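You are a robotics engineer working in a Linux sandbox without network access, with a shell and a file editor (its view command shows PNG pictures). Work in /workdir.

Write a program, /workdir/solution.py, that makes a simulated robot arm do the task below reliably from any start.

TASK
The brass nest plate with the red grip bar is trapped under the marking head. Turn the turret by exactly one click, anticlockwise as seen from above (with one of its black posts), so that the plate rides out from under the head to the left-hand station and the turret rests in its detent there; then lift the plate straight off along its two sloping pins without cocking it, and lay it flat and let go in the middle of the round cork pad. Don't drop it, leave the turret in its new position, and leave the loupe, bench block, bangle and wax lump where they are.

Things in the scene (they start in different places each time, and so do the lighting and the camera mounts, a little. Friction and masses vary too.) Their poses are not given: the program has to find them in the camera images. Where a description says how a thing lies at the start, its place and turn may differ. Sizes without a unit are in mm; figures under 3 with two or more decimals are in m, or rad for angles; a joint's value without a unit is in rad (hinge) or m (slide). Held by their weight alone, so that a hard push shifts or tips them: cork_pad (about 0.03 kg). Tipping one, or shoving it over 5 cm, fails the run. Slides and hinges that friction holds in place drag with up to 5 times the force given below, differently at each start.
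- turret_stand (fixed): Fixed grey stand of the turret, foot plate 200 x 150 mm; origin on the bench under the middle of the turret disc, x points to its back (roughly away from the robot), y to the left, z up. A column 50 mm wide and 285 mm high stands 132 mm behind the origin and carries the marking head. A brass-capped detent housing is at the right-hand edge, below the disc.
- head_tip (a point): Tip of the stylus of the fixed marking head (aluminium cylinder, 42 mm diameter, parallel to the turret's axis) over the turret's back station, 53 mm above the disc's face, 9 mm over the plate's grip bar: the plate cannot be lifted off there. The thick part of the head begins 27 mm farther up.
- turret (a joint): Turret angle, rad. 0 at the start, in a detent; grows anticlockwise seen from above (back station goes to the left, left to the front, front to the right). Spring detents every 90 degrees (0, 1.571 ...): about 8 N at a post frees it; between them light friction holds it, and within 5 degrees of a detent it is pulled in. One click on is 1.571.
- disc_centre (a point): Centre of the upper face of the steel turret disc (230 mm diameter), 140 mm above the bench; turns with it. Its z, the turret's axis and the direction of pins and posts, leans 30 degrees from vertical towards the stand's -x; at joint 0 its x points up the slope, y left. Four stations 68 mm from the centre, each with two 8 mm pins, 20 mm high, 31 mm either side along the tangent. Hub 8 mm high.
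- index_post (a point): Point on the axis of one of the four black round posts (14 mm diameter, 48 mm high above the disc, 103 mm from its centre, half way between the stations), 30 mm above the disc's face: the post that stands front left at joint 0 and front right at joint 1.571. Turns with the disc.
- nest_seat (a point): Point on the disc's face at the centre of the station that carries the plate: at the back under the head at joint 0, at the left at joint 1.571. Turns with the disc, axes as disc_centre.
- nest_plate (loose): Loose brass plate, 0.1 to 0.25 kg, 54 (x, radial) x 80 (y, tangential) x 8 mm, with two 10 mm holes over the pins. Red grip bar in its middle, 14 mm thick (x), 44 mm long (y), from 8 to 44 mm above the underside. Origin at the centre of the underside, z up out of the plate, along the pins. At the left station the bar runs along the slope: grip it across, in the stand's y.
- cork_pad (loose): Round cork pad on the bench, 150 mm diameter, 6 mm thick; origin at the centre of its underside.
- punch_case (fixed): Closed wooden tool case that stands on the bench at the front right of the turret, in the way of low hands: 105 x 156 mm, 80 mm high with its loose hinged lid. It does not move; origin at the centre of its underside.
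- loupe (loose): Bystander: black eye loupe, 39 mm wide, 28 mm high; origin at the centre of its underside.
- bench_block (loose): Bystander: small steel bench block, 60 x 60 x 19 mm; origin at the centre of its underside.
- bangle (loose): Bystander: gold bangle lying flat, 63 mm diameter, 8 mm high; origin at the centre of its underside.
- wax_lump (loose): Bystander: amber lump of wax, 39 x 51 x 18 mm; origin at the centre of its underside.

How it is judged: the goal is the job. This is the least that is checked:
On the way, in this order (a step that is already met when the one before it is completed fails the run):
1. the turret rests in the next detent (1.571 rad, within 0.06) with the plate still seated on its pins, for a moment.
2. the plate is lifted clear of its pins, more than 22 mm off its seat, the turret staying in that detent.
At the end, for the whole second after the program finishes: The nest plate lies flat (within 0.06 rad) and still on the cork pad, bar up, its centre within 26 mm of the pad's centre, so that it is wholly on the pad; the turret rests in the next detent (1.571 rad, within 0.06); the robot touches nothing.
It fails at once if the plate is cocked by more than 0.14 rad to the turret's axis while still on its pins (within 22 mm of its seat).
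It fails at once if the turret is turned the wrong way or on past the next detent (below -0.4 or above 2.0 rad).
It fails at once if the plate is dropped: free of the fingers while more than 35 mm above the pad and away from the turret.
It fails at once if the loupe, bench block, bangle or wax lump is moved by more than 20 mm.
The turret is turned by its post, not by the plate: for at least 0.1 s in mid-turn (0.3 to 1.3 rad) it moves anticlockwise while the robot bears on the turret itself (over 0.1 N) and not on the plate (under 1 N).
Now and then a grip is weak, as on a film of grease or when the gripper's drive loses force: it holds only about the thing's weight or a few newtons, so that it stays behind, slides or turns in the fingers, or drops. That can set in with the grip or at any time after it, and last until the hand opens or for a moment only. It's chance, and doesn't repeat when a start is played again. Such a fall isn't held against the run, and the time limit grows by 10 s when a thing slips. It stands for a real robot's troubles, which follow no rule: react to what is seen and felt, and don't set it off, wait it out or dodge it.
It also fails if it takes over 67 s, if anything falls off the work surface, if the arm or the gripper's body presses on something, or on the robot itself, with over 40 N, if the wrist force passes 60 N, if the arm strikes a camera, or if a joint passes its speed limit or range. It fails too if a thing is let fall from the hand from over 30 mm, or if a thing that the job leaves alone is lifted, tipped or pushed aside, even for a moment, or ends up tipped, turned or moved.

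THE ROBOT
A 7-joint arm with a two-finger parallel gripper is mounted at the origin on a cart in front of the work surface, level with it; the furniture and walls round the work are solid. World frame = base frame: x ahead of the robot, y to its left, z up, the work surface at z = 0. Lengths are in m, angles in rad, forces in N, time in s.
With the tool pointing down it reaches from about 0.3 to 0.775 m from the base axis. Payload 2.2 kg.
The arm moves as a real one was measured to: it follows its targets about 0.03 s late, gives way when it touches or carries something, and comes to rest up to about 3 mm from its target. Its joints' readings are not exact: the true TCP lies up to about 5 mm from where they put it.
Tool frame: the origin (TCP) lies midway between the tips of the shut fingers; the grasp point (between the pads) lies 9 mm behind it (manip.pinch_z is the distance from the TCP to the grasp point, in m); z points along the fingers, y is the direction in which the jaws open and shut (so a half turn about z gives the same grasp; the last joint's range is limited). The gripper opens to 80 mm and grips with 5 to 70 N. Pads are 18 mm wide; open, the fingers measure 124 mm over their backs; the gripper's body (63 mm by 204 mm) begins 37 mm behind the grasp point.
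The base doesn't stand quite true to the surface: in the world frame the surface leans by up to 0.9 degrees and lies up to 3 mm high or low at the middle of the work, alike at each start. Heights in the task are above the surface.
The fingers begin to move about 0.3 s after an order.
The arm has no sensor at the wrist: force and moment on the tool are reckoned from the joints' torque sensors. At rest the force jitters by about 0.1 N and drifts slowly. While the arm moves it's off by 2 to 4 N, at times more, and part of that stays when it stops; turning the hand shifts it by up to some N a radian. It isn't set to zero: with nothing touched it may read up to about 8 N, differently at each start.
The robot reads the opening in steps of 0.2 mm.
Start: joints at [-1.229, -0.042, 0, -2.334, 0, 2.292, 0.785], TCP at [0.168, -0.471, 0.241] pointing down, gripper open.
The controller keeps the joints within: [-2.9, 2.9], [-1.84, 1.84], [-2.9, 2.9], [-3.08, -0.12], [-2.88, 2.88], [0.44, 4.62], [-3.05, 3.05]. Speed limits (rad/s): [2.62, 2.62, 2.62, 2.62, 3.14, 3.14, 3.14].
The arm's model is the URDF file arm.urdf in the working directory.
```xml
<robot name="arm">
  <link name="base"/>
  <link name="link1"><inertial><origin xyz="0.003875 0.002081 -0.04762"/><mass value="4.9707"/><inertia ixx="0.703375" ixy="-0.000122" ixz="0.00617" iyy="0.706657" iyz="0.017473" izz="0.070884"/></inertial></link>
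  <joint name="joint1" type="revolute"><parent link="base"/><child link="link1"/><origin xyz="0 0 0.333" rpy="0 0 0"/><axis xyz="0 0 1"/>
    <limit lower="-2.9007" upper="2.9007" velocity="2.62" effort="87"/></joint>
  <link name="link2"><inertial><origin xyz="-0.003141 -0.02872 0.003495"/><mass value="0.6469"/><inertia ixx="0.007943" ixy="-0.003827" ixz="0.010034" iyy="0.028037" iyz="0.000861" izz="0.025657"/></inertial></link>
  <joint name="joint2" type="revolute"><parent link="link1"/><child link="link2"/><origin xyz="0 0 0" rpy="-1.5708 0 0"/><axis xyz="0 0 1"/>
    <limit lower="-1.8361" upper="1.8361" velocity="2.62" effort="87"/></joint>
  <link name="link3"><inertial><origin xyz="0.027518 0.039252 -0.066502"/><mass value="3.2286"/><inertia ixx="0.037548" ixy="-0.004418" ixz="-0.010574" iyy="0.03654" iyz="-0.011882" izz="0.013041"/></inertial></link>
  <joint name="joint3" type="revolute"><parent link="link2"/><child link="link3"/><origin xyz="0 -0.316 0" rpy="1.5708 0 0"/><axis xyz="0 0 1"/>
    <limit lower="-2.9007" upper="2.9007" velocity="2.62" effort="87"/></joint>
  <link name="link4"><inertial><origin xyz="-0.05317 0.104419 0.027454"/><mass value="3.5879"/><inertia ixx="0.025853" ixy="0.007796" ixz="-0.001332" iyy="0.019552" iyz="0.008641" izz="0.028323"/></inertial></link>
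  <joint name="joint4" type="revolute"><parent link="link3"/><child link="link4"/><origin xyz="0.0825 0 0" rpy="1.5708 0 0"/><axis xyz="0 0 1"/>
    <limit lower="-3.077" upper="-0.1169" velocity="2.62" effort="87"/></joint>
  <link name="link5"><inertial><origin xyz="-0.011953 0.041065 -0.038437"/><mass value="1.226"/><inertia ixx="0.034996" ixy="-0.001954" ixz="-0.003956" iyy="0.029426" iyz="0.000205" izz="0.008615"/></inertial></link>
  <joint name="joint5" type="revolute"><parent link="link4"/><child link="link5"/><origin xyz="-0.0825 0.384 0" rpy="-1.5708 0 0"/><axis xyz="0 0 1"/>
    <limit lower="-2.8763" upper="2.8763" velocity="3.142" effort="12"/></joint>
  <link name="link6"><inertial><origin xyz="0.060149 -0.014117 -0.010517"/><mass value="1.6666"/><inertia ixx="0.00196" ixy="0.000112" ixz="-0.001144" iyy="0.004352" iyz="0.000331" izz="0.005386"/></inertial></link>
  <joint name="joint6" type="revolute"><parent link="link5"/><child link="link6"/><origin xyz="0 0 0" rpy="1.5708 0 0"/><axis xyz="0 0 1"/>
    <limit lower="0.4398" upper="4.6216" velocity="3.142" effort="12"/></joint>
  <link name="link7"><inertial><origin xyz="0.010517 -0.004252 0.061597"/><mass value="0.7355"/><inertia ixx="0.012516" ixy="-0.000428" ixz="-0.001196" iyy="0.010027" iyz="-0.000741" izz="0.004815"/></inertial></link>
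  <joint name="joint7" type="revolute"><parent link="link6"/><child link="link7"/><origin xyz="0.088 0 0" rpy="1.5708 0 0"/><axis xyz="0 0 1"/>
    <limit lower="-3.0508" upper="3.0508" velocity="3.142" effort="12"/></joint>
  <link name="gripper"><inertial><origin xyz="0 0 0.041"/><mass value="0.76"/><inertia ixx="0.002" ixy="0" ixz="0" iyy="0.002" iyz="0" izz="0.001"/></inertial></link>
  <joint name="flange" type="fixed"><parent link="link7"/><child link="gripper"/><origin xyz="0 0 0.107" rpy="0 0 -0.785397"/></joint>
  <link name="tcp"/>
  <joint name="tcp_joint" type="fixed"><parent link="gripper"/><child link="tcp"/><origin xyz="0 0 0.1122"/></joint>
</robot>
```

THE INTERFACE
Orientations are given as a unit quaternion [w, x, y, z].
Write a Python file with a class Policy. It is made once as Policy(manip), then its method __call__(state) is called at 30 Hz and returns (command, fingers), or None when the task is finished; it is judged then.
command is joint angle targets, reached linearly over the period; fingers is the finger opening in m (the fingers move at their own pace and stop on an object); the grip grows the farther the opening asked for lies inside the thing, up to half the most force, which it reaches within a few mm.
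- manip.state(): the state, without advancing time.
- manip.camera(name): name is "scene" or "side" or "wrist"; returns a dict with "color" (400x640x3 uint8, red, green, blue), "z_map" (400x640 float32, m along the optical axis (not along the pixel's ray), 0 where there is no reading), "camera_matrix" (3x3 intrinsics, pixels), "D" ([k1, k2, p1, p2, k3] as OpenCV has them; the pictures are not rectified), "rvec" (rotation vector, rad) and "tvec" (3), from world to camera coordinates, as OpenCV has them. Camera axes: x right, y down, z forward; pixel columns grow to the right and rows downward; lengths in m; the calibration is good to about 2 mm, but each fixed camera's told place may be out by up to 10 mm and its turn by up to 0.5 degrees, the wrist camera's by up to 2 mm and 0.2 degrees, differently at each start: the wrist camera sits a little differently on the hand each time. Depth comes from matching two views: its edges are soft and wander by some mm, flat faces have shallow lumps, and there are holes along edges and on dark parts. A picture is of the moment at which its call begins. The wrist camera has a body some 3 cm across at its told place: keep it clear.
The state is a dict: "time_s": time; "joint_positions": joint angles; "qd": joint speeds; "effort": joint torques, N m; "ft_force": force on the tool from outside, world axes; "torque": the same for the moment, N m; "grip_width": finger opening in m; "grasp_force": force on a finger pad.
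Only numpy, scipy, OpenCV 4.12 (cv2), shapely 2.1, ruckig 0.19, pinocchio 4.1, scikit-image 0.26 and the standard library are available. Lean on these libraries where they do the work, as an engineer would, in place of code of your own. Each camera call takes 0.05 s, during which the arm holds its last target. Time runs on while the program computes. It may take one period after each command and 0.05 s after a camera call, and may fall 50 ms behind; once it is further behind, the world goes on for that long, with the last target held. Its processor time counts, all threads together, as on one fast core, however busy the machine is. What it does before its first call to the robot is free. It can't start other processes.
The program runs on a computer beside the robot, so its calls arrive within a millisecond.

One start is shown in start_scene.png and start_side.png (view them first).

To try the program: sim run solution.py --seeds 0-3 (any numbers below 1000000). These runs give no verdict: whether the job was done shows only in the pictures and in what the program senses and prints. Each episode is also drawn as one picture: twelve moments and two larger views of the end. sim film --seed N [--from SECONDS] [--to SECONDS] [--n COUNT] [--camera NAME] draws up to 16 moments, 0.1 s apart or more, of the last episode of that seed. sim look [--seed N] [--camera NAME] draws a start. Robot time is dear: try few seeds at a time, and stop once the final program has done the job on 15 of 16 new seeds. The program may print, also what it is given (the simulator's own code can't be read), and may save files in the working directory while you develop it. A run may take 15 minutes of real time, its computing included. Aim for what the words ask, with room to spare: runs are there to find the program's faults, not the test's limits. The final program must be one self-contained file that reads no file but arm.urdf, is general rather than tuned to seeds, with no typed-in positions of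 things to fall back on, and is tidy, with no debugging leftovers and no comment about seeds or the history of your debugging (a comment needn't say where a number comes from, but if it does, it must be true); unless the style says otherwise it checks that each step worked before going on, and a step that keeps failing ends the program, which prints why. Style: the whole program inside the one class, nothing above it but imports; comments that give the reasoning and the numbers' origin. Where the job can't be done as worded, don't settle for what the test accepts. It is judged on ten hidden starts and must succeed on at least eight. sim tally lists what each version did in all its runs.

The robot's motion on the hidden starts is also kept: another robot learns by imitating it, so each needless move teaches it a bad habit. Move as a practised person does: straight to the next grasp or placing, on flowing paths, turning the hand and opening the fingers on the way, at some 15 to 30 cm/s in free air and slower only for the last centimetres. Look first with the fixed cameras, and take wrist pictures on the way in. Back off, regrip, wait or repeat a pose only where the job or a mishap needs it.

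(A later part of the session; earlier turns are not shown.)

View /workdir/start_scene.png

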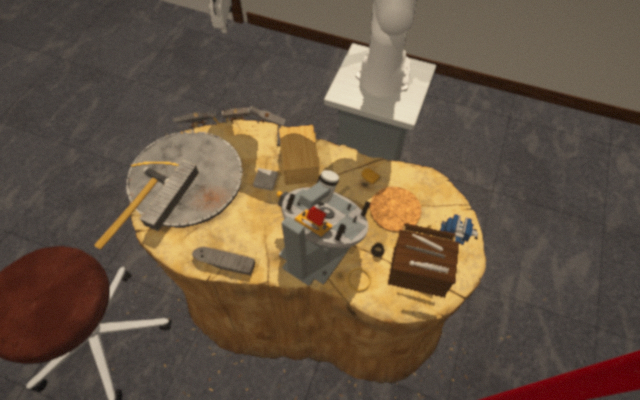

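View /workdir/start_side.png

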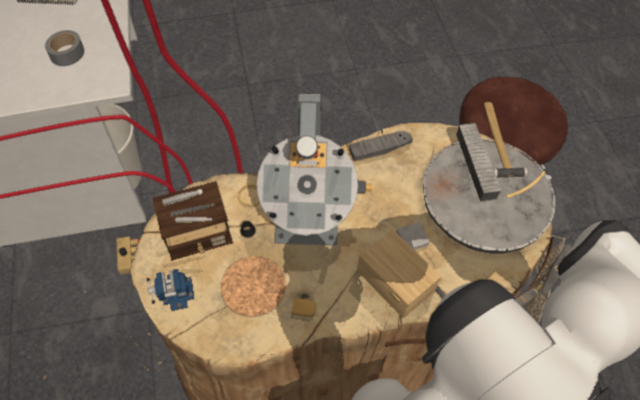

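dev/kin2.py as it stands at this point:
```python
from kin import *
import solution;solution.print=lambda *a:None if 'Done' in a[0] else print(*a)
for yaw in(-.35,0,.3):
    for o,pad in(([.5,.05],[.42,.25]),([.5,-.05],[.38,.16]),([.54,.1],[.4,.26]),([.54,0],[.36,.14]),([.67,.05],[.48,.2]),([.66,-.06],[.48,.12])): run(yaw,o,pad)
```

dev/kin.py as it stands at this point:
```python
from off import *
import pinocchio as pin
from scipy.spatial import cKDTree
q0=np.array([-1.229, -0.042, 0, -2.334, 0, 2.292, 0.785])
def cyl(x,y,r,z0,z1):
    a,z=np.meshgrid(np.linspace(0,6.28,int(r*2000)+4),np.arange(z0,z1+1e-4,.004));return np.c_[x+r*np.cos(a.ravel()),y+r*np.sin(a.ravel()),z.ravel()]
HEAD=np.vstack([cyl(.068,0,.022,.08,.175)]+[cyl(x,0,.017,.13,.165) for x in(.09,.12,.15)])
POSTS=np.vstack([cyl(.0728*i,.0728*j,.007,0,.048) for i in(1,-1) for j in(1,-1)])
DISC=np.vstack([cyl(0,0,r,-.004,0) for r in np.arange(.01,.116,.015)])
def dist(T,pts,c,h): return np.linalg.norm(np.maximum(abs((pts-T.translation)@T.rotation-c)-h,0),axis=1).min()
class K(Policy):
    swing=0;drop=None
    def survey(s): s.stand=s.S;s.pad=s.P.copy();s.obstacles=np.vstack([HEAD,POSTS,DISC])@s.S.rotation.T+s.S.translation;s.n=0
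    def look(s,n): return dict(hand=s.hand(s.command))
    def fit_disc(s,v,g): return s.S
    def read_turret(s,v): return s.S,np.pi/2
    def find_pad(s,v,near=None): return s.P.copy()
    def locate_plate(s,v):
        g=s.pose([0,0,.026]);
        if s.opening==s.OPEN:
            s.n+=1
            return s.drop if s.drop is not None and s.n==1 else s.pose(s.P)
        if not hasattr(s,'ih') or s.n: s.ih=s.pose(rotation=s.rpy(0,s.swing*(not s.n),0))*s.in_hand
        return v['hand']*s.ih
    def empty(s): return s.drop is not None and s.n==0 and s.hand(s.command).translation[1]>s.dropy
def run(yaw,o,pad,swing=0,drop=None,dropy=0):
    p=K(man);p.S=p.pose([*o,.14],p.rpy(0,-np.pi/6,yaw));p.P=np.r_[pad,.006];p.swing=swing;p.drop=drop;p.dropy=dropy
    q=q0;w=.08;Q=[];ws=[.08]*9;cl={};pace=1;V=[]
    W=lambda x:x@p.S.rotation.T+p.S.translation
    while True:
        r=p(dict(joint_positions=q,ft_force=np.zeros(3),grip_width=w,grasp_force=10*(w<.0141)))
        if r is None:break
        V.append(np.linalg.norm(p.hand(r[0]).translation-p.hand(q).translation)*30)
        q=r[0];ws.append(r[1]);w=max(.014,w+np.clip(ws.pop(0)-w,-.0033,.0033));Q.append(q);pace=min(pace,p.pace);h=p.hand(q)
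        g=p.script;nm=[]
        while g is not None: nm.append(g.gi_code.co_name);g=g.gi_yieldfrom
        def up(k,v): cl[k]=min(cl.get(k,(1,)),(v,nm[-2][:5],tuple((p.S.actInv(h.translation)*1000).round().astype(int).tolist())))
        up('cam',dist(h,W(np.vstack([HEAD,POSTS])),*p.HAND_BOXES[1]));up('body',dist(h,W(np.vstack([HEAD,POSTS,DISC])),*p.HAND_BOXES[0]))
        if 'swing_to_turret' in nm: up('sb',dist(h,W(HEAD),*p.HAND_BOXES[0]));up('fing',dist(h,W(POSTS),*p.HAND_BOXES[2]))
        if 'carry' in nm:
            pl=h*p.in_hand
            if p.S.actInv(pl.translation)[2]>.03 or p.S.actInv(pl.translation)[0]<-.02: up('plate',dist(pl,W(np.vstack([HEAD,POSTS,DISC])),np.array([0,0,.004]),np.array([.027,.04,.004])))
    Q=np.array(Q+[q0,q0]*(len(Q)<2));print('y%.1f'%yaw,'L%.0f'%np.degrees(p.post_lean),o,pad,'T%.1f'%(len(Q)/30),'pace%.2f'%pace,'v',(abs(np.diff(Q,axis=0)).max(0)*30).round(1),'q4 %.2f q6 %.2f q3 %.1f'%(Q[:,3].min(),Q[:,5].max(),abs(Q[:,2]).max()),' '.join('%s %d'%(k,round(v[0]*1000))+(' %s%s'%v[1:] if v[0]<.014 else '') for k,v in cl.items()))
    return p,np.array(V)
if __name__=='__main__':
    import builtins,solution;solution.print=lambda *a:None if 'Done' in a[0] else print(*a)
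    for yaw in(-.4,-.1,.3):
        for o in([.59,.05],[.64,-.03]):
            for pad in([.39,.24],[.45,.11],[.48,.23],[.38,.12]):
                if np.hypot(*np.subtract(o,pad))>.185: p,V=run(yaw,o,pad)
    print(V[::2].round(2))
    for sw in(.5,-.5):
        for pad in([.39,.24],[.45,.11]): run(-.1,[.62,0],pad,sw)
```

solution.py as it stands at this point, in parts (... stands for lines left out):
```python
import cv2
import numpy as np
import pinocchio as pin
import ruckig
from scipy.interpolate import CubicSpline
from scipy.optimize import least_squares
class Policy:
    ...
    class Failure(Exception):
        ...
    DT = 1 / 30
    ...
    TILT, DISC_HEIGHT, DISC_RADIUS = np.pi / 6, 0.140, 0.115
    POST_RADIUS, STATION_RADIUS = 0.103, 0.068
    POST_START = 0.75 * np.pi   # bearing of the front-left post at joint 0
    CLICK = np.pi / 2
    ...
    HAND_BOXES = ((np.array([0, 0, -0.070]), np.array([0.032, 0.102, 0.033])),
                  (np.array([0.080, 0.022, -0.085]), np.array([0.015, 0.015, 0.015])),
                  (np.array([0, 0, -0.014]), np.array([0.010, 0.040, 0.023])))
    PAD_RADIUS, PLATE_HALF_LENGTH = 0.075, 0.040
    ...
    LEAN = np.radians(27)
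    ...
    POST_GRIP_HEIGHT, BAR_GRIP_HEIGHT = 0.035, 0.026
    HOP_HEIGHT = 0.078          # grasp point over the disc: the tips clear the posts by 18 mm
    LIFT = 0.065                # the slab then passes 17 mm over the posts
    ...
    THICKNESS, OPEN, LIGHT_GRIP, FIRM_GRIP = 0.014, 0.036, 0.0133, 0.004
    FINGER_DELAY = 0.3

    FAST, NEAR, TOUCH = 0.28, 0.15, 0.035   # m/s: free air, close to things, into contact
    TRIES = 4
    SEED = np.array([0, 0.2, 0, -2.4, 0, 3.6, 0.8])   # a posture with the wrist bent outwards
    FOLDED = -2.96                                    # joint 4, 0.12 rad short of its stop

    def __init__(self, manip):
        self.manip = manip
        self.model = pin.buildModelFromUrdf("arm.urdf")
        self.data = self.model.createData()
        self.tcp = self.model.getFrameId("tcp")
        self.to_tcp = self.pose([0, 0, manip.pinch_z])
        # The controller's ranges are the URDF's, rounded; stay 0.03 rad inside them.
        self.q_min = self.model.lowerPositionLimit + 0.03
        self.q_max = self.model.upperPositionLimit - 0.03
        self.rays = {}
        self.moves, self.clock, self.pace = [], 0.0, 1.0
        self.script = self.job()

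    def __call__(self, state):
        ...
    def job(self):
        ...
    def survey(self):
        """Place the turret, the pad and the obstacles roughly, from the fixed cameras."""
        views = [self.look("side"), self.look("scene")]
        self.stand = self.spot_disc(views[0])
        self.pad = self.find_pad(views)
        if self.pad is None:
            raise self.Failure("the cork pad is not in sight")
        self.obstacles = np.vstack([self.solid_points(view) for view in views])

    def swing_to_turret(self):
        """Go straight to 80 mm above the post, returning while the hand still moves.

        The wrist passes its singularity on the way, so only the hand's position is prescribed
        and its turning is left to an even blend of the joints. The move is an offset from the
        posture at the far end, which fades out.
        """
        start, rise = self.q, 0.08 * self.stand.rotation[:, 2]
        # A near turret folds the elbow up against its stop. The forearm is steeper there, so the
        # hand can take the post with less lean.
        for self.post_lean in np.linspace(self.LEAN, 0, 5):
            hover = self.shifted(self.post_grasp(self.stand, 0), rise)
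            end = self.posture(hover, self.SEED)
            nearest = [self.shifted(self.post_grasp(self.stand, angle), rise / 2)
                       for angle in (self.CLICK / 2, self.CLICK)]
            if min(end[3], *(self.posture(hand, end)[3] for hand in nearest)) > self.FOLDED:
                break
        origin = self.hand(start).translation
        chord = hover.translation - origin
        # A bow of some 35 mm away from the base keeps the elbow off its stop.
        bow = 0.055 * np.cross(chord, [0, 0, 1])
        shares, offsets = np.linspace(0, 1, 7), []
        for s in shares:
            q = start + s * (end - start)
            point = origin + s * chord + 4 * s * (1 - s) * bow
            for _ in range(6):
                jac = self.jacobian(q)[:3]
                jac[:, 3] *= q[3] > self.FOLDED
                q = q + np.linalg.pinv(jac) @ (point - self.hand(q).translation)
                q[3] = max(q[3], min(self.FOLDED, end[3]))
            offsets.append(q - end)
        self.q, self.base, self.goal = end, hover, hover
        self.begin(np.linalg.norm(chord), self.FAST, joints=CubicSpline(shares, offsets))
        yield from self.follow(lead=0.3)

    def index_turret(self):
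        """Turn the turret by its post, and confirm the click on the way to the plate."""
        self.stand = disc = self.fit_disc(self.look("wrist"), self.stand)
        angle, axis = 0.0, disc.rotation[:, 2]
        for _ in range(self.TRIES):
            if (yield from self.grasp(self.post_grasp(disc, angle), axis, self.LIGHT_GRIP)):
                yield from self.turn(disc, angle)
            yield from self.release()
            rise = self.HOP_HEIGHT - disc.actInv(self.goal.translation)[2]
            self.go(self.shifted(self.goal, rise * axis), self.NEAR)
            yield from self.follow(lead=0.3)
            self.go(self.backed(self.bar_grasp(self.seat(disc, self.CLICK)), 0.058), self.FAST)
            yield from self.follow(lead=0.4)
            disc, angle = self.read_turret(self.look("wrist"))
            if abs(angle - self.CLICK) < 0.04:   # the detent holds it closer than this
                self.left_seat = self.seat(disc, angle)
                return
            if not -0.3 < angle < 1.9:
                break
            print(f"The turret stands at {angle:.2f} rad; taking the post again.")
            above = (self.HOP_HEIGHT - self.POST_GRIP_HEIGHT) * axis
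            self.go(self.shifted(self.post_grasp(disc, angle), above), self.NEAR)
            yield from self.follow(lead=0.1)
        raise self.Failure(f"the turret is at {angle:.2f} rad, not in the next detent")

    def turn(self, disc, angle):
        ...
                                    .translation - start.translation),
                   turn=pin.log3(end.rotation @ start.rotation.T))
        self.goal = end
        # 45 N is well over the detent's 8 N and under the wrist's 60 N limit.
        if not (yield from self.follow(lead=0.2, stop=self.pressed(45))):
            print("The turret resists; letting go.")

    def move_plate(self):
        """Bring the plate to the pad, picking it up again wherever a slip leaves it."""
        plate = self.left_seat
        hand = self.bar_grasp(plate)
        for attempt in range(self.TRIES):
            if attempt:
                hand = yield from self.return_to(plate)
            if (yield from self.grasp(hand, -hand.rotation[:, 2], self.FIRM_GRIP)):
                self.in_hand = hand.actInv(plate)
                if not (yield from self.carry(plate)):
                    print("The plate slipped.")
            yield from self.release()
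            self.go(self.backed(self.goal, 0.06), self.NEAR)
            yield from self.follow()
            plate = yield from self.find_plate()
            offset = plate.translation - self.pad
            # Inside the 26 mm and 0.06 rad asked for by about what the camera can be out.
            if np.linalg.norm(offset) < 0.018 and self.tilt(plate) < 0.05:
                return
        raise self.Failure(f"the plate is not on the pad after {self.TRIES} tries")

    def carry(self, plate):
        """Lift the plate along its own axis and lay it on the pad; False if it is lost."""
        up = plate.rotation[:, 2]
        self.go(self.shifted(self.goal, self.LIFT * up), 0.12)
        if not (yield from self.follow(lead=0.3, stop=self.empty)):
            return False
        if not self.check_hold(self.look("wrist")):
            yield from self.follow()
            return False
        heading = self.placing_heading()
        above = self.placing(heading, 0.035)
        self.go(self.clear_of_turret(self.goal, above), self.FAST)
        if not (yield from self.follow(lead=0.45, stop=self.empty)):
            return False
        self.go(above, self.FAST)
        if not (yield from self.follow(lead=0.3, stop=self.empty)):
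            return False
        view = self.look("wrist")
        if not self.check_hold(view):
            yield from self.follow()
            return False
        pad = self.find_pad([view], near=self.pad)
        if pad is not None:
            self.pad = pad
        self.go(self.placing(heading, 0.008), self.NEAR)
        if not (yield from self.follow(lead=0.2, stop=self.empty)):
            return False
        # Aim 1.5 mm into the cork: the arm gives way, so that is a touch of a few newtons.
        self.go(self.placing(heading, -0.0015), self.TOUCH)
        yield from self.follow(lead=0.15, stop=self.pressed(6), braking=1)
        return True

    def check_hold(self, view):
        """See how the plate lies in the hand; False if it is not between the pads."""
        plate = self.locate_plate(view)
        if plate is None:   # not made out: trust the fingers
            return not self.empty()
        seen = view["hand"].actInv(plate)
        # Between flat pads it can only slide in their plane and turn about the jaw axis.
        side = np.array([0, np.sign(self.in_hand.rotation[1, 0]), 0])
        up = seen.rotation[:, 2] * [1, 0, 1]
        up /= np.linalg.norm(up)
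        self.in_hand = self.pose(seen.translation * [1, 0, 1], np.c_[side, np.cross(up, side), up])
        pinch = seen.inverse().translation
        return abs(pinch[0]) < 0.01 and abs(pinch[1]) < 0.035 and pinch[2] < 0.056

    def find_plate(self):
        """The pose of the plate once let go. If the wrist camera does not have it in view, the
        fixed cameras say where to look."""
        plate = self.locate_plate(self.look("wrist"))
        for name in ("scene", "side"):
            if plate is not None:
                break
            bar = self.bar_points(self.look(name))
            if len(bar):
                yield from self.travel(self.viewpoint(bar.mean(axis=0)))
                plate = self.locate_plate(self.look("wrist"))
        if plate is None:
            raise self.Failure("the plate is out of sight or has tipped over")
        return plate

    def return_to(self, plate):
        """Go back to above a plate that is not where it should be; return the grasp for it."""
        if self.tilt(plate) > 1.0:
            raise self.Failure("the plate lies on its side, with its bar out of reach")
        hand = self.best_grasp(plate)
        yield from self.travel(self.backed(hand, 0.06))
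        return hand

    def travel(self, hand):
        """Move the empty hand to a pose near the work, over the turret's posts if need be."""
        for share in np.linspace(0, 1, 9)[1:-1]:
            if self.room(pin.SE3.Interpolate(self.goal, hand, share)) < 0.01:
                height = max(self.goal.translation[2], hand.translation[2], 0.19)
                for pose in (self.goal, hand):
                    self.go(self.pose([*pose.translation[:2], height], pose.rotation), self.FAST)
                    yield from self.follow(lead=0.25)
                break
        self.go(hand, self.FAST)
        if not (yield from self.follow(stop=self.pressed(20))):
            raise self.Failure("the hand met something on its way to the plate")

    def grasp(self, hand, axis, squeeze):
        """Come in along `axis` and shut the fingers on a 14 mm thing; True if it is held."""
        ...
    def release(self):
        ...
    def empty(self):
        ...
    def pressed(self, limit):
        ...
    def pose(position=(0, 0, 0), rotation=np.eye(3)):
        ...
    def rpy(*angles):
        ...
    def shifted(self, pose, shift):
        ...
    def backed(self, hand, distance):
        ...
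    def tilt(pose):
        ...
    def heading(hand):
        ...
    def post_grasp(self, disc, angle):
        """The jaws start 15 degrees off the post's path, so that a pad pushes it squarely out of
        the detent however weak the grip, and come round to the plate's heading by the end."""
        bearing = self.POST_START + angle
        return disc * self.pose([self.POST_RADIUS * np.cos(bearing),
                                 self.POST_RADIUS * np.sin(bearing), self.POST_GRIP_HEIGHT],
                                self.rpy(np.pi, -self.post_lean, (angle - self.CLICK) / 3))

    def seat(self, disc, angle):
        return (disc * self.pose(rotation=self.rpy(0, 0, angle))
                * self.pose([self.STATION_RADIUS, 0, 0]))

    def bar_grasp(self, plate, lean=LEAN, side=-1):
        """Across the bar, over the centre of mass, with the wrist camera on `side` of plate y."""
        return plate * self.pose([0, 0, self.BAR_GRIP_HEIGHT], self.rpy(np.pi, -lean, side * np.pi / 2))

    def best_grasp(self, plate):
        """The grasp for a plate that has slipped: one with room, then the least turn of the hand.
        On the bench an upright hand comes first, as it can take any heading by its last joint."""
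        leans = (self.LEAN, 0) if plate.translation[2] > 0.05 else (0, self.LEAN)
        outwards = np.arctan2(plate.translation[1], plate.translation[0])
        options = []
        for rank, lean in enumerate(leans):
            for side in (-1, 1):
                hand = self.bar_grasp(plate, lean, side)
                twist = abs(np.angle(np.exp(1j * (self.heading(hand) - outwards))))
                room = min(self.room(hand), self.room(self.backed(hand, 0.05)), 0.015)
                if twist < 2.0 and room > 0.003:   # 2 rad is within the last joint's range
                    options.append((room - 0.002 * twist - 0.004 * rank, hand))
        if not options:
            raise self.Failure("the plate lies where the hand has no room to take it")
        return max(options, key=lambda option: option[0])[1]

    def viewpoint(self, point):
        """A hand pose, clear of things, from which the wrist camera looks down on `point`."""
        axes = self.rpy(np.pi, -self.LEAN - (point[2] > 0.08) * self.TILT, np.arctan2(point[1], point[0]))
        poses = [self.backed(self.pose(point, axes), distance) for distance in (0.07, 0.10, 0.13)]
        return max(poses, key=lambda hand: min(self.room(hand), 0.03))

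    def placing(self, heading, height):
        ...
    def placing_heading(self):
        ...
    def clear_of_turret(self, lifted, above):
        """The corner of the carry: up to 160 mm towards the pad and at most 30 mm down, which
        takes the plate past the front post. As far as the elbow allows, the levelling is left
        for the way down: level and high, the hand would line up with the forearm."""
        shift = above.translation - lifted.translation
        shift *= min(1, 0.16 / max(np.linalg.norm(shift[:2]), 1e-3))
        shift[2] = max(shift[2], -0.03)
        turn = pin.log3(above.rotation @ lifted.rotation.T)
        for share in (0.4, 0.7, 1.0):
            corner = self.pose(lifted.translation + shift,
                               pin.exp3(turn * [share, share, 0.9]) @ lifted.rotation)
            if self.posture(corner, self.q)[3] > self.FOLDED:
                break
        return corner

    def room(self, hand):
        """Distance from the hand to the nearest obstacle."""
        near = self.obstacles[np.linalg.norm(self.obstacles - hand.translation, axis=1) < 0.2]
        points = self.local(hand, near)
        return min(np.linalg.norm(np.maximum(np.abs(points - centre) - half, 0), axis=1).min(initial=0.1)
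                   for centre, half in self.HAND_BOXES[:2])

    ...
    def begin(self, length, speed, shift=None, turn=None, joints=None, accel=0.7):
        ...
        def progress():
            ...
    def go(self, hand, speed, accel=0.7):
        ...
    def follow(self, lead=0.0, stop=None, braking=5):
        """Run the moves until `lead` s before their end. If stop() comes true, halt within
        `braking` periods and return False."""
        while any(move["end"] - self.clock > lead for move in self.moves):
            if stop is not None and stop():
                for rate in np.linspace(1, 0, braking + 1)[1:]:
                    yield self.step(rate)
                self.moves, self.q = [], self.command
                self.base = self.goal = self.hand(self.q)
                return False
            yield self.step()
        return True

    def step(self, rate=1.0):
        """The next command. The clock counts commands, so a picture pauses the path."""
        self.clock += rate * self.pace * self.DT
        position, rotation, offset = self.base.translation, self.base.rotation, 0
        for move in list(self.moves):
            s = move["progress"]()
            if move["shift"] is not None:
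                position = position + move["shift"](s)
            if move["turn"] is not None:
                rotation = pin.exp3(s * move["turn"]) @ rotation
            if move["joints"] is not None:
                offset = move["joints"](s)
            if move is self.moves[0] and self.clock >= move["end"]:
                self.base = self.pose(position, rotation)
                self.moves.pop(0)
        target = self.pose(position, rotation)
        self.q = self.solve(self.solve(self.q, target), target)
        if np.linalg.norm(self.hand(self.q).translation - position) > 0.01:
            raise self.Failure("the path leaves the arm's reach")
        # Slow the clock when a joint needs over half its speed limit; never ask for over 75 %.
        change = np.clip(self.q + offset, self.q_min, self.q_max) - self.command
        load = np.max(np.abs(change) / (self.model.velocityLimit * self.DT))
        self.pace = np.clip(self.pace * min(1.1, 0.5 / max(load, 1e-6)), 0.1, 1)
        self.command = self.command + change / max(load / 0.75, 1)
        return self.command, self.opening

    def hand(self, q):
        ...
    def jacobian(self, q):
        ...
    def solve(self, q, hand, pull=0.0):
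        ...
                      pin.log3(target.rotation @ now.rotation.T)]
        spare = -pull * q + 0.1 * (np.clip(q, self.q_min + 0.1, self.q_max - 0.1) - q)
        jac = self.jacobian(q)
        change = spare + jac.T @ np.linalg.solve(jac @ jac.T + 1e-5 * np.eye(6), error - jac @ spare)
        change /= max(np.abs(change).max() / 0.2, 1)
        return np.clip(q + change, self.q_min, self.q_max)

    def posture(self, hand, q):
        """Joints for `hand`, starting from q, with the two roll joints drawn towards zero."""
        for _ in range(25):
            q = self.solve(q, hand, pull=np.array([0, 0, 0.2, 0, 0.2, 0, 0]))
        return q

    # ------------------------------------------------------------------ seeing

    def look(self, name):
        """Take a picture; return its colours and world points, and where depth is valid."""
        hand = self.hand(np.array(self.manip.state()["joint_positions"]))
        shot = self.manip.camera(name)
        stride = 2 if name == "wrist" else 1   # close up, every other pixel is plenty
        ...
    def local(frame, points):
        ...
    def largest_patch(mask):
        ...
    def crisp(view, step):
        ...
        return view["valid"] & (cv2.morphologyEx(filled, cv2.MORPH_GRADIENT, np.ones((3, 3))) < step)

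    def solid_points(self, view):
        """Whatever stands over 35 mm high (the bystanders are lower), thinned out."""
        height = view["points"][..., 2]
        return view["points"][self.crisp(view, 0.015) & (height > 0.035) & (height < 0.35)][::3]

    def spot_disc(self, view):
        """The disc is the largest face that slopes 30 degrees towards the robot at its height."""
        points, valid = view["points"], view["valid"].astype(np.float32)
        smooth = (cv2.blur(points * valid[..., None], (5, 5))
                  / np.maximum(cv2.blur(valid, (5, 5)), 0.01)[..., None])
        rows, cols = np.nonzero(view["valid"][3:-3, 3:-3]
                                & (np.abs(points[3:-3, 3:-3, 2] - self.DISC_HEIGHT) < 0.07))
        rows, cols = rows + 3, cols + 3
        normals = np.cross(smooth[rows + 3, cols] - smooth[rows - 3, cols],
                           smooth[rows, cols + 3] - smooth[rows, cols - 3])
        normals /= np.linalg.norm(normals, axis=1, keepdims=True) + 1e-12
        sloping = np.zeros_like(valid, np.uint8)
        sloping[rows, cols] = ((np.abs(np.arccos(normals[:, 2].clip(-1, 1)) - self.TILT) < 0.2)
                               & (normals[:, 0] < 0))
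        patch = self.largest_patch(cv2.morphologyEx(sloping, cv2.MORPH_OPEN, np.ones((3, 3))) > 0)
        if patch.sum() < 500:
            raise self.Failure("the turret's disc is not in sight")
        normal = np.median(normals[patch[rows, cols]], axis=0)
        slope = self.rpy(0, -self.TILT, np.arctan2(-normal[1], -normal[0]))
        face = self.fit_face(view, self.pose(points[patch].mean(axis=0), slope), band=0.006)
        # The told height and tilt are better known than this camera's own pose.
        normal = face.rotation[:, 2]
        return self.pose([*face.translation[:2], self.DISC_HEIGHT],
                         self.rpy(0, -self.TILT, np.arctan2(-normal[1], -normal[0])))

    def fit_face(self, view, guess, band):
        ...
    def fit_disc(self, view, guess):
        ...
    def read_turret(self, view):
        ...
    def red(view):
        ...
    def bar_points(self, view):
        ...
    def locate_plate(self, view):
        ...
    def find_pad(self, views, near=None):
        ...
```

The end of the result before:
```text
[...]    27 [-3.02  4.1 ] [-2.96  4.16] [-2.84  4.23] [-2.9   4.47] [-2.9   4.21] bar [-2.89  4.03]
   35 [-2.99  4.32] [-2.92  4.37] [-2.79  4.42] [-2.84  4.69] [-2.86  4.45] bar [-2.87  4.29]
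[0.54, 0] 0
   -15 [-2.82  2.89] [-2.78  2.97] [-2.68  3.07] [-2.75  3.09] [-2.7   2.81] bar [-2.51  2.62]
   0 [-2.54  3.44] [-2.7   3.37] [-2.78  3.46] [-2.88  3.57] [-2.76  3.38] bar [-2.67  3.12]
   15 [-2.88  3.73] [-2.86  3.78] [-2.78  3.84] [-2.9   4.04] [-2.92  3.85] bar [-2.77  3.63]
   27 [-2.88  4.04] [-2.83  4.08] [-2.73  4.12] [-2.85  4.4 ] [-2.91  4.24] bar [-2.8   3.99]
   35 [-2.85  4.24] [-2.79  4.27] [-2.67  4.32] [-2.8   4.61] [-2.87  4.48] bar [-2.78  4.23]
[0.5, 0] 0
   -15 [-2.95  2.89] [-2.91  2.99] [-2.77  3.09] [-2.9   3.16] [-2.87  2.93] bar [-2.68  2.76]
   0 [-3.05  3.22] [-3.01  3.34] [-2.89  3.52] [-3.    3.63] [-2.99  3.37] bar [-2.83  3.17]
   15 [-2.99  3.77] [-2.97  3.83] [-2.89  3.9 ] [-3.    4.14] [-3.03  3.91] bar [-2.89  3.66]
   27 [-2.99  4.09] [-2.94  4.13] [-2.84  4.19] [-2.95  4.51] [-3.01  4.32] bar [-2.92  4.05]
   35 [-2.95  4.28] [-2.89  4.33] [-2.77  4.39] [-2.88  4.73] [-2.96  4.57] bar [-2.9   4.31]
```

```bash
cd /workdir; python - <<'E'
s=open('solution.py').read()
def one(a,b):
    global s
    assert s.count(a)==1,a
    s=s.replace(a,b)
def rep(a,b,new):
    global s
    i=s.index(a);j=s.index(b,i);s=s[:i]+new+s[j:]
rep('        start, rise =','        origin = self.hand(start)','''        start = self.q
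        hover = self.shifted(self.post_grasp(self.stand, 0), 0.08 * self.stand.rotation[:, 2])
        # Solve from a posture with the wrist bent outwards, drawing joints 3 and 5 towards zero.
        end = np.array([0, 0.2, 0, -2.4, 0, 3.6, 0.8])
        for _ in range(40):
            end = self.solve(end, hover, pull=np.array([0, 0, 0.2, 0, 0.2, 0, 0]))
''')
one("-self.post_lean","-self.LEAN")
rep("    SEED =","\n    def __init__","    FOLDED = -3.0               # joint 4, 0.08 rad short of its stop\n")
rep("    def posture(","    # ------------------------------------------------------------------ seeing","")
rep('        takes the plate past the front post. As far','    def room(self','''        takes the plate past the front post. Most of the levelling is left for the way down:
        level and high, the hand would line up with the forearm."""
        shift = above.translation - lifted.translation
        shift *= min(1, 0.16 / max(np.linalg.norm(shift[:2]), 1e-3))
        shift[2] = max(shift[2], -0.03)
        turn = pin.log3(above.rotation @ lifted.rotation.T) * [0.4, 0.4, 0.9]
        return self.pose(lifted.translation + shift, pin.exp3(turn) @ lifted.rotation)

''')
open('solution.py','w').write(s)
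E
sed -i "s/'L%.0f'%np.degrees(p.post_lean),//" dev/kin.py; sed -i 's/\[.36,.14\]/[.39,.2]/;s/\[.38,.16\]/[.4,.16]/' dev/kin2.py
python dev/kin2.py | sed 's/carry(0, 68, ..)//'
```

```text
y-0.3 [0.5, 0.05] [0.42, 0.25] T11.4 pace0.71 v [1.1 1.  0.5 0.9 1.7 1.7 0.8] q4 -3.01 q6 4.38 q3 0.4 cam 13  body 16 sb 28 fing 49 plate 24
y-0.3 [0.5, -0.05] [0.4, 0.16] T11.1 pace1.00 v [1.2 0.8 0.5 0.8 1.1 1.4 0.5] q4 -3.05 q6 4.43 q3 0.3 cam 13  body 16 sb 23 fing 53 plate 24
y-0.3 [0.54, 0.1] [0.4, 0.26] T11.6 pace1.00 v [0.9 1.  0.6 1.  1.6 1.4 0.8] q4 -3.00 q6 4.45 q3 0.7 cam 13  body 17 sb 40 fing 52 plate 25
y-0.3 [0.54, 0] [0.39, 0.2] T11.4 pace1.00 v [1.  0.8 0.4 0.8 1.3 1.3 0.6] q4 -3.00 q6 4.32 q3 0.3 cam 13  body 17 sb 34 fing 54 plate 25
y-0.3 [0.67, 0.05] [0.48, 0.2] T11.7 pace1.00 v [0.7 0.9 0.6 1.3 1.  1.3 0.7] q4 -2.86 q6 4.45 q3 0.9 cam 13  body 17 sb 68 fing 54 plate 25
y-0.3 [0.66, -0.06] [0.48, 0.12] T11.4 pace1.00 v [0.7 0.7 0.4 1.  1.3 1.1 0.6] q4 -2.78 q6 4.14 q3 0.3 cam 13  body 17 sb 64 fing 55 plate 25
y0.0 [0.5, 0.05] [0.42, 0.25] T11.3 pace0.74 v [1.3 1.  0.7 0.9 1.7 1.6 1.5] q4 -3.03 q6 4.49 q3 0.5 cam 13  body 14 sb 43 fing 48 plate 21
Stopped: the path leaves the arm's reach
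y0.0 [0.5, -0.05] [0.4, 0.16] T0.1 pace1.00 v [0. 0. 0. 0. 0. 0. 0.] q4 -2.33 q6 2.29 q3 0.0 
y0.0 [0.54, 0.1] [0.4, 0.26] T11.4 pace0.87 v [1.3 0.8 0.5 0.8 1.4 1.6 1. ] q4 -3.01 q6 4.33 q3 0.3 cam 13  body 17 sb 60 fing 51 plate 24
y0.0 [0.54, 0] [0.39, 0.2] T11.2 pace0.91 v [1.2 1.  0.4 0.7 1.6 1.6 0.3] q4 -3.01 q6 4.41 q3 0.5 cam 13  body 17 sb 52 fing 57 plate 24
y0.0 [0.67, 0.05] [0.48, 0.2] T11.5 pace1.00 v [0.9 0.7 0.2 0.6 1.  0.9 0.3] q4 -2.84 q6 4.08 q3 0.2 cam 13  body 17 sb 84 fing 57 plate 25
y0.0 [0.66, -0.06] [0.48, 0.12] T11.2 pace1.00 v [0.8 0.6 0.2 0.6 1.  1.  0.2] q4 -2.83 q6 4.13 q3 0.3 cam 13  body 17 sb 89 fing 59 plate 25
Stopped: the path leaves the arm's reach
y0.3 [0.5, 0.05] [0.42, 0.25] T0.1 pace1.00 v [0. 0. 0. 0. 0. 0. 0.] q4 -2.33 q6 2.29 q3 0.0 
Stopped: the path leaves the arm's reach
y0.3 [0.5, -0.05] [0.4, 0.16] T0.1 pace1.00 v [0. 0. 0. 0. 0. 0. 0.] q4 -2.33 q6 2.29 q3 0.0 
y0.3 [0.54, 0.1] [0.4, 0.26] T11.7 pace0.59 v [1.3 0.9 0.5 0.8 1.9 1.7 1.2] q4 -3.01 q6 4.40 q3 0.5 cam 13  body 17 sb 65 fing 62 plate 21
Stopped: the path leaves the arm's reach
y0.3 [0.54, 0] [0.39, 0.2] T0.1 pace1.00 v [0. 0. 0. 0. 0. 0. 0.] q4 -2.33 q6 2.29 q3 0.0 
y0.3 [0.67, 0.05] [0.48, 0.2] T11.4 pace1.00 v [0.7 0.6 0.2 0.5 0.9 0.9 0.3] q4 -2.89 q6 4.11 q3 0.2 cam 13  body 17 sb 114 fing 60 plate 23
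y0.3 [0.66, -0.06] [0.48, 0.12] T11.0 pace1.00 v [0.7 0.6 0.2 0.7 1.2 1.  0.4] q4 -2.86 q6 4.09 q3 0.1 cam 13  body 17 sb 123 fing 61 plate 22
```

```bash
cd /workdir; python - <<'E'
s=open('solution.py').read()
def one(a,b):
    global s
    assert s.count(a)==1,a
    s=s.replace(a,b)
def rep(a,b,new):
    global s
    i=s.index(a);j=s.index(b,i);s=s[:i]+new+s[j:]
rep('        start = self.q\n','        origin = self.hand(start)','''        start = self.q
        for height in (0.08, 0.06, 0.045):   # lower only if a near turret folds the elbow up
            hover = self.shifted(self.post_grasp(self.stand, 0), height * self.stand.rotation[:, 2])
            # From a posture with the wrist bent outwards.
            end = self.posture(hover, np.array([0, 0.2, 0, -2.4, 0, 3.6, 0.8]))
            if end[3] > self.FOLDED:
                break
''')
one('''    # ------------------------------------------------------------------ seeing
''','''    def posture(self, hand, q):
        """Joints for `hand`, starting from q, with joints 3 and 5 drawn towards zero."""
        for pull in np.linspace(0.2, 0, 30):
            q = self.solve(q, hand, pull * np.array([0, 0, 1, 0, 1, 0, 0]))
        return q

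    # ------------------------------------------------------------------ seeing
''')
one('''        self.obstacles = np.vstack([self.solid_points(view) for view in views])
''','''        # The turret is left out here: it is added by its known shape once seen from close up.
        points = np.vstack([self.solid_points(view) for view in views])
        self.obstacles = points[np.linalg.norm((points - self.stand.translation)[:, :2], axis=1) > 0.14]
''')
one('''        angle, axis = 0.0,''','''        self.obstacles = np.vstack([self.obstacles, self.turret_points()])
        angle, axis = 0.0,''')
one('''    def spot_disc(''','''    def turret_points(self):
        """The disc, its posts and the marking head as rings of points about 5 mm apart."""
        corner = self.POST_RADIUS / np.sqrt(2)
        # x, y, radius, bottom, top. The top of the head is read off the depth pictures.
        cylinders = [(0, 0, radius, 0, 0) for radius in np.linspace(0.015, self.DISC_RADIUS, 6)]
        cylinders += [(x, y, 0.007, 0, 0.048) for x in (corner, -corner) for y in (corner, -corner)]
        cylinders += [(self.STATION_RADIUS, 0, 0.021, 0.080, 0.170)]
        points = [(x + radius * np.cos(a), y + radius * np.sin(a), z)
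                  for x, y, radius, bottom, top in cylinders
                  for a in np.arange(0, 2 * np.pi, 0.005 / radius)
                  for z in np.arange(top, bottom - 1e-6, -0.006)]
        return np.array(points) @ self.stand.rotation.T + self.stand.translation

    def spot_disc(''')
one("self.HAND_BOXES[:2]","self.HAND_BOXES")
rep('    def move_plate','        heading = self.placing_heading()','''    def move_plate(self):
        """Bring the plate to the pad, picking it up again wherever a slip leaves it."""
        plate = self.left_seat
        hand = self.bar_grasp(plate)
        for attempt in range(self.TRIES):
            if attempt:
                plate, hand = yield from self.return_to(plate)
            lost = False
            if (yield from self.grasp(hand, -hand.rotation[:, 2], self.FIRM_GRIP)):
                self.in_hand = hand.actInv(plate)
                lost = not (yield from self.carry(plate))
            yield from self.release()
            if lost:
                print("The plate slipped out of the grip.")
            else:
                self.go(self.backed(self.goal, 0.06), self.NEAR)
                yield from self.follow()
            plate = yield from self.find_plate()
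            # Well inside the 26 mm asked for, and so wholly on the pad; 0.06 rad counts as flat.
            if np.linalg.norm(plate.translation - self.pad) < 0.015 and self.tilt(plate) < 0.05:
                if lost:   # it fell in the right place, perhaps just under the fingers
                    self.go(self.backed(self.goal, 0.03), self.NEAR)
                    yield from self.follow()
                return
        raise self.Failure(f"the plate is not on the pad after {self.TRIES} tries")

    def carry(self, plate):
        """Lift the plate along its own axis and lay it on the pad; False if it is lost.

        A greasy grip does not show in the finger force, so the plate's place in the hand is
        measured after the lift and again before it is set down.
        """
        up = plate.rotation[:, 2]
        self.go(self.shifted(self.goal, self.LIFT * up), 0.12)
        if not (yield from self.follow(lead=0.3, stop=self.empty)):
            return False
        view = self.look("wrist")
        if not self.check_hold(view):
            yield from self.halt()
            return False
        if plate.actInv((view["hand"] * self.in_hand).translation)[2] < 0.012:
            # It hangs back, still on the lower half of the pins: a fresh grip is safer.
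            yield from self.halt()
            return False
        # Make up the height lost by any sliding or swinging in the fingers.
        lifted = plate.actInv(self.goal * self.in_hand)
        sag = self.LIFT - lifted.translation[2] + self.PLATE_HALF_LENGTH * np.sin(self.tilt(lifted))
        if sag > 0.004:
            self.go(self.shifted(self.goal, sag * up), self.NEAR)
            if not (yield from self.follow(lead=0.3, stop=self.empty)):
                return False
''')
one('''        if not self.check_hold(view):
            yield from self.follow()
            return False
        pad = self.find_pad([view], near=self.pad)
        if pad is not None:
            self.pad = pad
''','''        self.refine_pad(view)
        if not self.check_hold(view):
            yield from self.halt()
            return False
''')
rep('        seen = view["hand"].actInv(plate)','    def travel','''        seen = view["hand"].actInv(plate)
        pinch = seen.inverse().translation
        if abs(pinch[0]) > 0.01 or abs(pinch[1]) > 0.037 or pinch[2] > 0.059:
            return False   # the bar is over 15 mm from the grasp point, farther than a pad reaches
        # Between flat pads it can only slide in their plane and turn about the jaw axis.
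        side = np.array([0, np.sign(self.in_hand.rotation[1, 0]), 0])
        up = seen.rotation[:, 2] * [1, 0, 1]
        up /= np.linalg.norm(up)
        self.in_hand = self.pose(seen.translation * [1, 0, 1], np.c_[side, np.cross(up, side), up])
        return True

    def refine_pad(self, view):
        pad = self.find_pad([view], near=self.pad)
        if pad is not None:
            self.pad = pad

    def find_plate(self):
        """The pose of the plate once let go. If the wrist camera does not have it in full view,
        whichever camera sees some of the red bar says where to look."""
        view = self.look("wrist")
        plate = self.locate_plate(view)
        for name in ("wrist", "scene", "side"):
            if plate is not None:
                break
            bar = self.bar_points(view if name == "wrist" else self.look(name))
            if len(bar) > 8:
                yield from self.travel(self.viewpoint(bar.mean(axis=0)))
                view = self.look("wrist")
                plate = self.locate_plate(view)
        if plate is None:
            raise self.Failure("the plate is out of sight or has tipped over")
        if np.linalg.norm(plate.translation - self.pad) < 0.04:
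            self.refine_pad(view)   # a falling plate may have nudged it
        return plate

    def return_to(self, plate):
        """Get above a plate that is not where it should be; return its pose and its grasp."""
        hand = self.best_grasp(plate)
        offset = hand.actInv(self.goal)
        if (np.linalg.norm(offset.translation[:2]) > 0.03 or offset.translation[2] > -0.035
                or np.linalg.norm(pin.log3(offset.rotation)) > 0.2):
            yield from self.travel(self.backed(hand, 0.06))
            plate = yield from self.find_plate()
            hand = self.best_grasp(plate)
        return plate, hand

''')
rep('    def best_grasp','    def viewpoint','''    def best_grasp(self, plate):
        """The grasp for a plate that has slipped: in reach, with room, and the least turn away."""
        if self.tilt(plate) > 1.0:
            raise self.Failure("the plate lies on its side, with its bar out of reach")
        options = []
        for lean in (self.LEAN, 0):
            for side in (-1, 1):
                hand = self.bar_grasp(plate, lean, side)
                turn = np.linalg.norm(pin.log3(hand.actInv(self.goal).rotation))
                room = min(self.room(hand), self.room(self.backed(hand, 0.06)), 0.010)
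                if room > 0.003 and turn < 2.5:
                    miss = hand.actInv(self.hand(self.posture(hand, self.q)))
                    if np.linalg.norm(pin.log6(miss).vector) < 0.002:
                        options.append((room - 0.002 * turn, hand))
        if not options:
            raise self.Failure("the plate lies where the hand cannot take it")
        return max(options, key=lambda option: option[0])[1]

''')
rep('''                for rate in np.linspace(1, 0, braking''','''                return False
            yield self.step()''','''                yield from self.halt(braking)
''')
one('''    def step(self''','''    def halt(self, braking=5):
        """Slow to a stop on the path within `braking` periods and forget the rest of it."""
        for rate in np.linspace(1, 0, braking + 1)[1:]:
            yield self.step(rate)
        self.moves, self.q = [], self.command
        self.base = self.goal = self.hand(self.q)

    def step(self''')
one('''If stop() comes true, halt within
        `braking` periods and return False."""''','''If stop() comes true, halt and return False."""''')
open('solution.py','w').write(s)
s=open('dev/kin.py').read()
s=s.replace("s.obstacles=np.vstack([HEAD,POSTS,DISC])@s.S.rotation.T+s.S.translation","s.obstacles=np.zeros((0,3))")
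s=s.replace("            s.n+=1\n            return s.drop if s.drop is not None and s.n==1 else s.pose(s.P)","            s.n+=1\n            return s.drop if s.drop is not None and not getattr(s,'re',0) else s.pose(s.P)")
s=s.replace("        if not hasattr(s,'ih') or s.n:","        s.re=s.n\n        if not hasattr(s,'ih') or s.n:")
open('dev/kin.py','w').write(s)
E
python dev/kin2.py | sed 's/carry(0, 68, ..)//'
cat > dev/kin3.py <<'E'
from kin import *
import solution;solution.print=lambda *a:None if 'Done' in a[0] or 'slipped' in a[0] else print(*a)
r=np.random.default_rng(0)
for i in range(24):
    xy=[r.uniform(.38,.52),r.uniform(.12,.26)];h=r.uniform(-3,3);print(np.round(xy,2),round(h,1),end=' ')
    run(round(r.uniform(-.3,.2),1),[.62,.01],[.44,.21],drop=Policy.pose([*xy,0],Policy.rpy(0,0,h)),dropy=r.uniform(.12,.2))
E
python dev/kin3.py | sed 's/carry(0, 68, ..)//;s/\[0.62.*0.21\]//;s/sb.*plate/plate/'
```

```text
y-0.3 [0.5, 0.05] [0.42, 0.25] T11.4 pace0.73 v [1.2 1.  0.5 0.9 1.7 1.7 0.8] q4 -3.01 q6 4.35 q3 0.3 cam 13  body 16 sb 25 fing 48 plate 24
y-0.3 [0.5, -0.05] [0.4, 0.16] T11.1 pace1.00 v [1.2 0.8 0.5 0.8 1.1 1.4 0.5] q4 -3.05 q6 4.43 q3 0.3 cam 13  body 16 sb 23 fing 53 plate 24
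y-0.3 [0.54, 0.1] [0.4, 0.26] T11.6 pace1.00 v [1.  1.  0.5 1.  1.4 1.3 0.8] q4 -3.00 q6 4.32 q3 0.4 cam 13  body 17 sb 35 fing 51 plate 25
y-0.3 [0.54, 0] [0.39, 0.2] T11.4 pace1.00 v [1.  0.8 0.4 0.7 1.3 1.4 0.6] q4 -3.00 q6 4.31 q3 0.2 cam 13  body 17 sb 32 fing 54 plate 25
y-0.3 [0.67, 0.05] [0.48, 0.2] T11.7 pace1.00 v [0.8 0.8 0.5 1.3 1.5 1.2 0.9] q4 -2.83 q6 4.25 q3 0.5 cam 13  body 17 sb 60 fing 54 plate 25
y-0.3 [0.66, -0.06] [0.48, 0.12] T11.4 pace1.00 v [0.8 0.7 0.4 1.  1.3 1.1 0.6] q4 -2.77 q6 4.10 q3 0.2 cam 13  body 17 sb 61 fing 55 plate 25
y0.0 [0.5, 0.05] [0.42, 0.25] T11.3 pace0.73 v [1.3 1.  0.5 0.9 1.7 1.6 1.3] q4 -3.03 q6 4.49 q3 0.5 cam 13  body 14 sb 44 fing 48 plate 21
y0.0 [0.5, -0.05] [0.4, 0.16] T10.9 pace0.67 v [1.2 1.  0.6 0.8 1.8 1.8 0.5] q4 -3.01 q6 4.54 q3 0.6 cam 13  body 17 sb 40 fing 24 plate 22
y0.0 [0.54, 0.1] [0.4, 0.26] T11.4 pace0.85 v [1.3 0.8 0.5 0.8 1.4 1.7 0.9] q4 -3.01 q6 4.34 q3 0.3 cam 13  body 17 sb 61 fing 51 plate 24
y0.0 [0.54, 0] [0.39, 0.2] T11.2 pace0.91 v [1.1 0.9 0.4 0.7 1.6 1.5 0.3] q4 -3.01 q6 4.41 q3 0.5 cam 13  body 17 sb 53 fing 57 plate 24
y0.0 [0.67, 0.05] [0.48, 0.2] T11.5 pace1.00 v [0.9 0.6 0.2 0.6 1.  0.9 0.3] q4 -2.84 q6 4.09 q3 0.2 cam 13  body 17 sb 84 fing 57 plate 25
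y0.0 [0.66, -0.06] [0.48, 0.12] T11.2 pace1.00 v [0.8 0.6 0.2 0.6 1.  1.  0.2] q4 -2.83 q6 4.12 q3 0.3 cam 13  body 17 sb 89 fing 59 plate 25
y0.3 [0.5, 0.05] [0.42, 0.25] T13.0 pace0.26 v [1.  0.9 0.6 0.9 2.2 2.1 1. ] q4 -3.05 q6 4.59 q3 0.5 cam 13  body 10 carry(-51, 215, -53) sb 71 fing 48 plate 26
Stopped: the path leaves the arm's reach
y0.3 [0.5, -0.05] [0.4, 0.16] T0.1 pace1.00 v [0. 0. 0. 0. 0. 0. 0.] q4 -2.33 q6 2.29 q3 0.0 
y0.3 [0.54, 0.1] [0.4, 0.26] T11.7 pace0.58 v [1.2 0.8 0.4 0.8 1.9 1.8 1. ] q4 -3.01 q6 4.40 q3 0.4 cam 13  body 17 sb 66 fing 62 plate 21
y0.3 [0.54, 0] [0.39, 0.2] T11.2 pace0.45 v [1.2 1.1 0.4 0.8 1.7 2.  0.4] q4 -3.01 q6 4.48 q3 0.4 cam 13  body 17 sb 65 fing 33 plate 23
y0.3 [0.67, 0.05] [0.48, 0.2] T11.4 pace1.00 v [0.7 0.6 0.2 0.5 0.9 0.9 0.3] q4 -2.89 q6 4.10 q3 0.2 cam 13  body 17 sb 115 fing 60 plate 23
y0.3 [0.66, -0.06] [0.48, 0.12] T11.0 pace1.00 v [0.7 0.6 0.2 0.7 1.2 1.  0.4] q4 -2.86 q6 4.09 q3 0.1 cam 13  body 17 sb 123 fing 61 plate 22
[0.47 0.16] -2.8 y-0.3  T17.3 pace0.50 v [0.9 0.7 0.6 0.9 1.9 1.1 1.2] q4 -2.88 q6 4.17 q3 0.5 cam 13  body 17 plate 25
[0.51 0.2 ] 1.4 y-0.0  T15.2 pace0.58 v [1.5 0.7 1.6 0.6 1.7 1.  0.9] q4 -2.93 q6 4.21 q3 0.7 cam 13  body 17 plate 24
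[0.49 0.12] 2.1 Stopped: the plate lies where the hand cannot take it
y-0.3  T9.7 pace1.00 v [0.9 0.7 0.3 0.8 1.4 1.1 0.6] q4 -2.88 q6 4.17 q3 0.2 cam 13  body 17 plate 25
[0.4  0.24] 0.2 y-0.2  T17.2 pace0.63 v [0.9 0.7 0.4 0.9 1.8 1.  1. ] q4 -2.89 q6 4.20 q3 0.9 cam 13  body 17 plate 25
[0.38 0.14] 1.0 y0.0  T15.7 pace0.53 v [0.9 0.7 0.5 0.6 1.9 1.  1.5] q4 -2.93 q6 4.21 q3 0.3 cam 13  body 17 plate 24
[0.43 0.26] 2.9 y0.0  T16.2 pace0.10 v [1.8 0.7 1.7 1.  2.4 1.  2.4] q4 -2.93 q6 4.21 q3 0.4 cam 13  body 17 plate 24
[0.48 0.17] -2.2 y0.1  T16.2 pace0.28 v [2.  0.6 1.9 0.9 1.7 1.2 1.3] q4 -2.95 q6 4.22 q3 0.9 cam 13  body 17 plate 23
[0.42 0.19] 2.3 y0.2  T14.2 pace1.00 v [1.1 0.6 0.5 0.6 1.4 1.  0.4] q4 -2.98 q6 4.22 q3 0.3 cam 13  body 17 plate 22
[0.46 0.17] 0.6 y-0.1  T16.7 pace0.21 v [1.3 0.7 1.2 0.9 2.4 1.  2.1] q4 -2.90 q6 4.19 q3 0.4 cam 13  body 17 plate 25
[0.5  0.15] 0.7 y-0.3  T16.8 pace0.29 v [1.1 0.7 1.  1.  2.2 1.1 2. ] q4 -2.88 q6 4.17 q3 0.5 cam 13  body 17 plate 25
[0.49 0.15] 2.3 Stopped: the plate lies where the hand cannot take it
y-0.3  T9.5 pace1.00 v [0.9 0.7 0.3 0.8 1.4 1.1 0.6] q4 -2.88 q6 4.17 q3 0.2 cam 13  body 17 plate 25
[0.4  0.18] 1.8 y-0.2  T14.3 pace1.00 v [0.9 0.7 0.3 0.7 1.1 1.  0.5] q4 -2.89 q6 4.18 q3 0.2 cam 13  body 17 plate 25
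[0.44 0.15] -2.5 y-0.0  T16.5 pace0.23 v [1.3 0.7 1.2 0.8 2.4 1.  2.1] q4 -2.93 q6 4.21 q3 0.3 cam 13  body 17 plate 24
[0.47 0.15] 2.7 Stopped: the plate lies where the hand cannot take it
y-0.1  T9.2 pace1.00 v [0.9 0.7 0.3 0.6 1.  1.  0.3] q4 -2.90 q6 4.19 q3 0.2 cam 13  body 17 plate 25
[0.47 0.25] -0.4 y0.2  T16.0 pace0.10 v [2.  0.6 2.  1.1 1.8 1.3 1.6] q4 -2.98 q6 4.22 q3 0.8 cam 13  body 17 plate 22
[0.44 0.21] 3.0 y0.2  T9.9 pace1.00 v [0.8 0.6 0.3 0.6 1.  1.  0.2] q4 -2.98 q6 4.22 q3 0.3 cam 13  body 17 plate 22
[0.49 0.19] 0.2 y0.1  T16.8 pace0.13 v [1.7 0.6 1.6 0.6 1.7 1.1 1.3] q4 -2.95 q6 4.22 q3 1.1 cam 13  body 17 plate 23
[0.48 0.22] 2.6 y-0.2  T15.4 pace0.40 v [1.7 0.7 1.7 0.7 1.7 1.  1.2] q4 -2.89 q6 4.18 q3 0.7 cam 13  body 12 carry(-185, 178, 32) plate 25
[0.51 0.26] -2.9 y0.1  T17.4 pace0.25 v [1.5 0.8 1.4 0.6 1.7 1.1 1.8] q4 -2.95 q6 4.22 q3 1.2 cam 13  body 17 plate 23
[0.51 0.14] 2.8 Stopped: the plate lies where the hand cannot take it
y0.1  T12.5 pace0.46 v [0.9 0.6 0.6 1.  1.7 1.  1.1] q4 -2.95 q6 4.49 q3 0.3 cam 13  body 6 trave(-101, 166, -12) plate 23
[0.45 0.15] 1.8 y0.2  T14.0 pace1.00 v [0.8 0.6 0.3 0.6 1.  1.  0.2] q4 -2.98 q6 4.22 q3 0.3 cam 13  body 17 plate 22
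[0.46 0.18] 2.6 y-0.3  T15.4 pace0.45 v [1.7 0.7 1.5 0.8 1.7 1.1 0.9] q4 -2.88 q6 4.17 q3 0.7 cam 13  body 17 plate 25
[0.47 0.12] 1.3 y-0.3  T15.1 pace0.95 v [1.2 0.7 1.2 0.8 1.6 1.1 1. ] q4 -2.88 q6 4.17 q3 0.4 cam 13  body 17 plate 25
[0.45 0.25] -2.6 y0.1  T17.0 pace0.10 v [1.9 0.6 2.  1.1 2.  1.3 1.7] q4 -2.95 q6 4.22 q3 0.9 cam 13  body 17 plate 23
```

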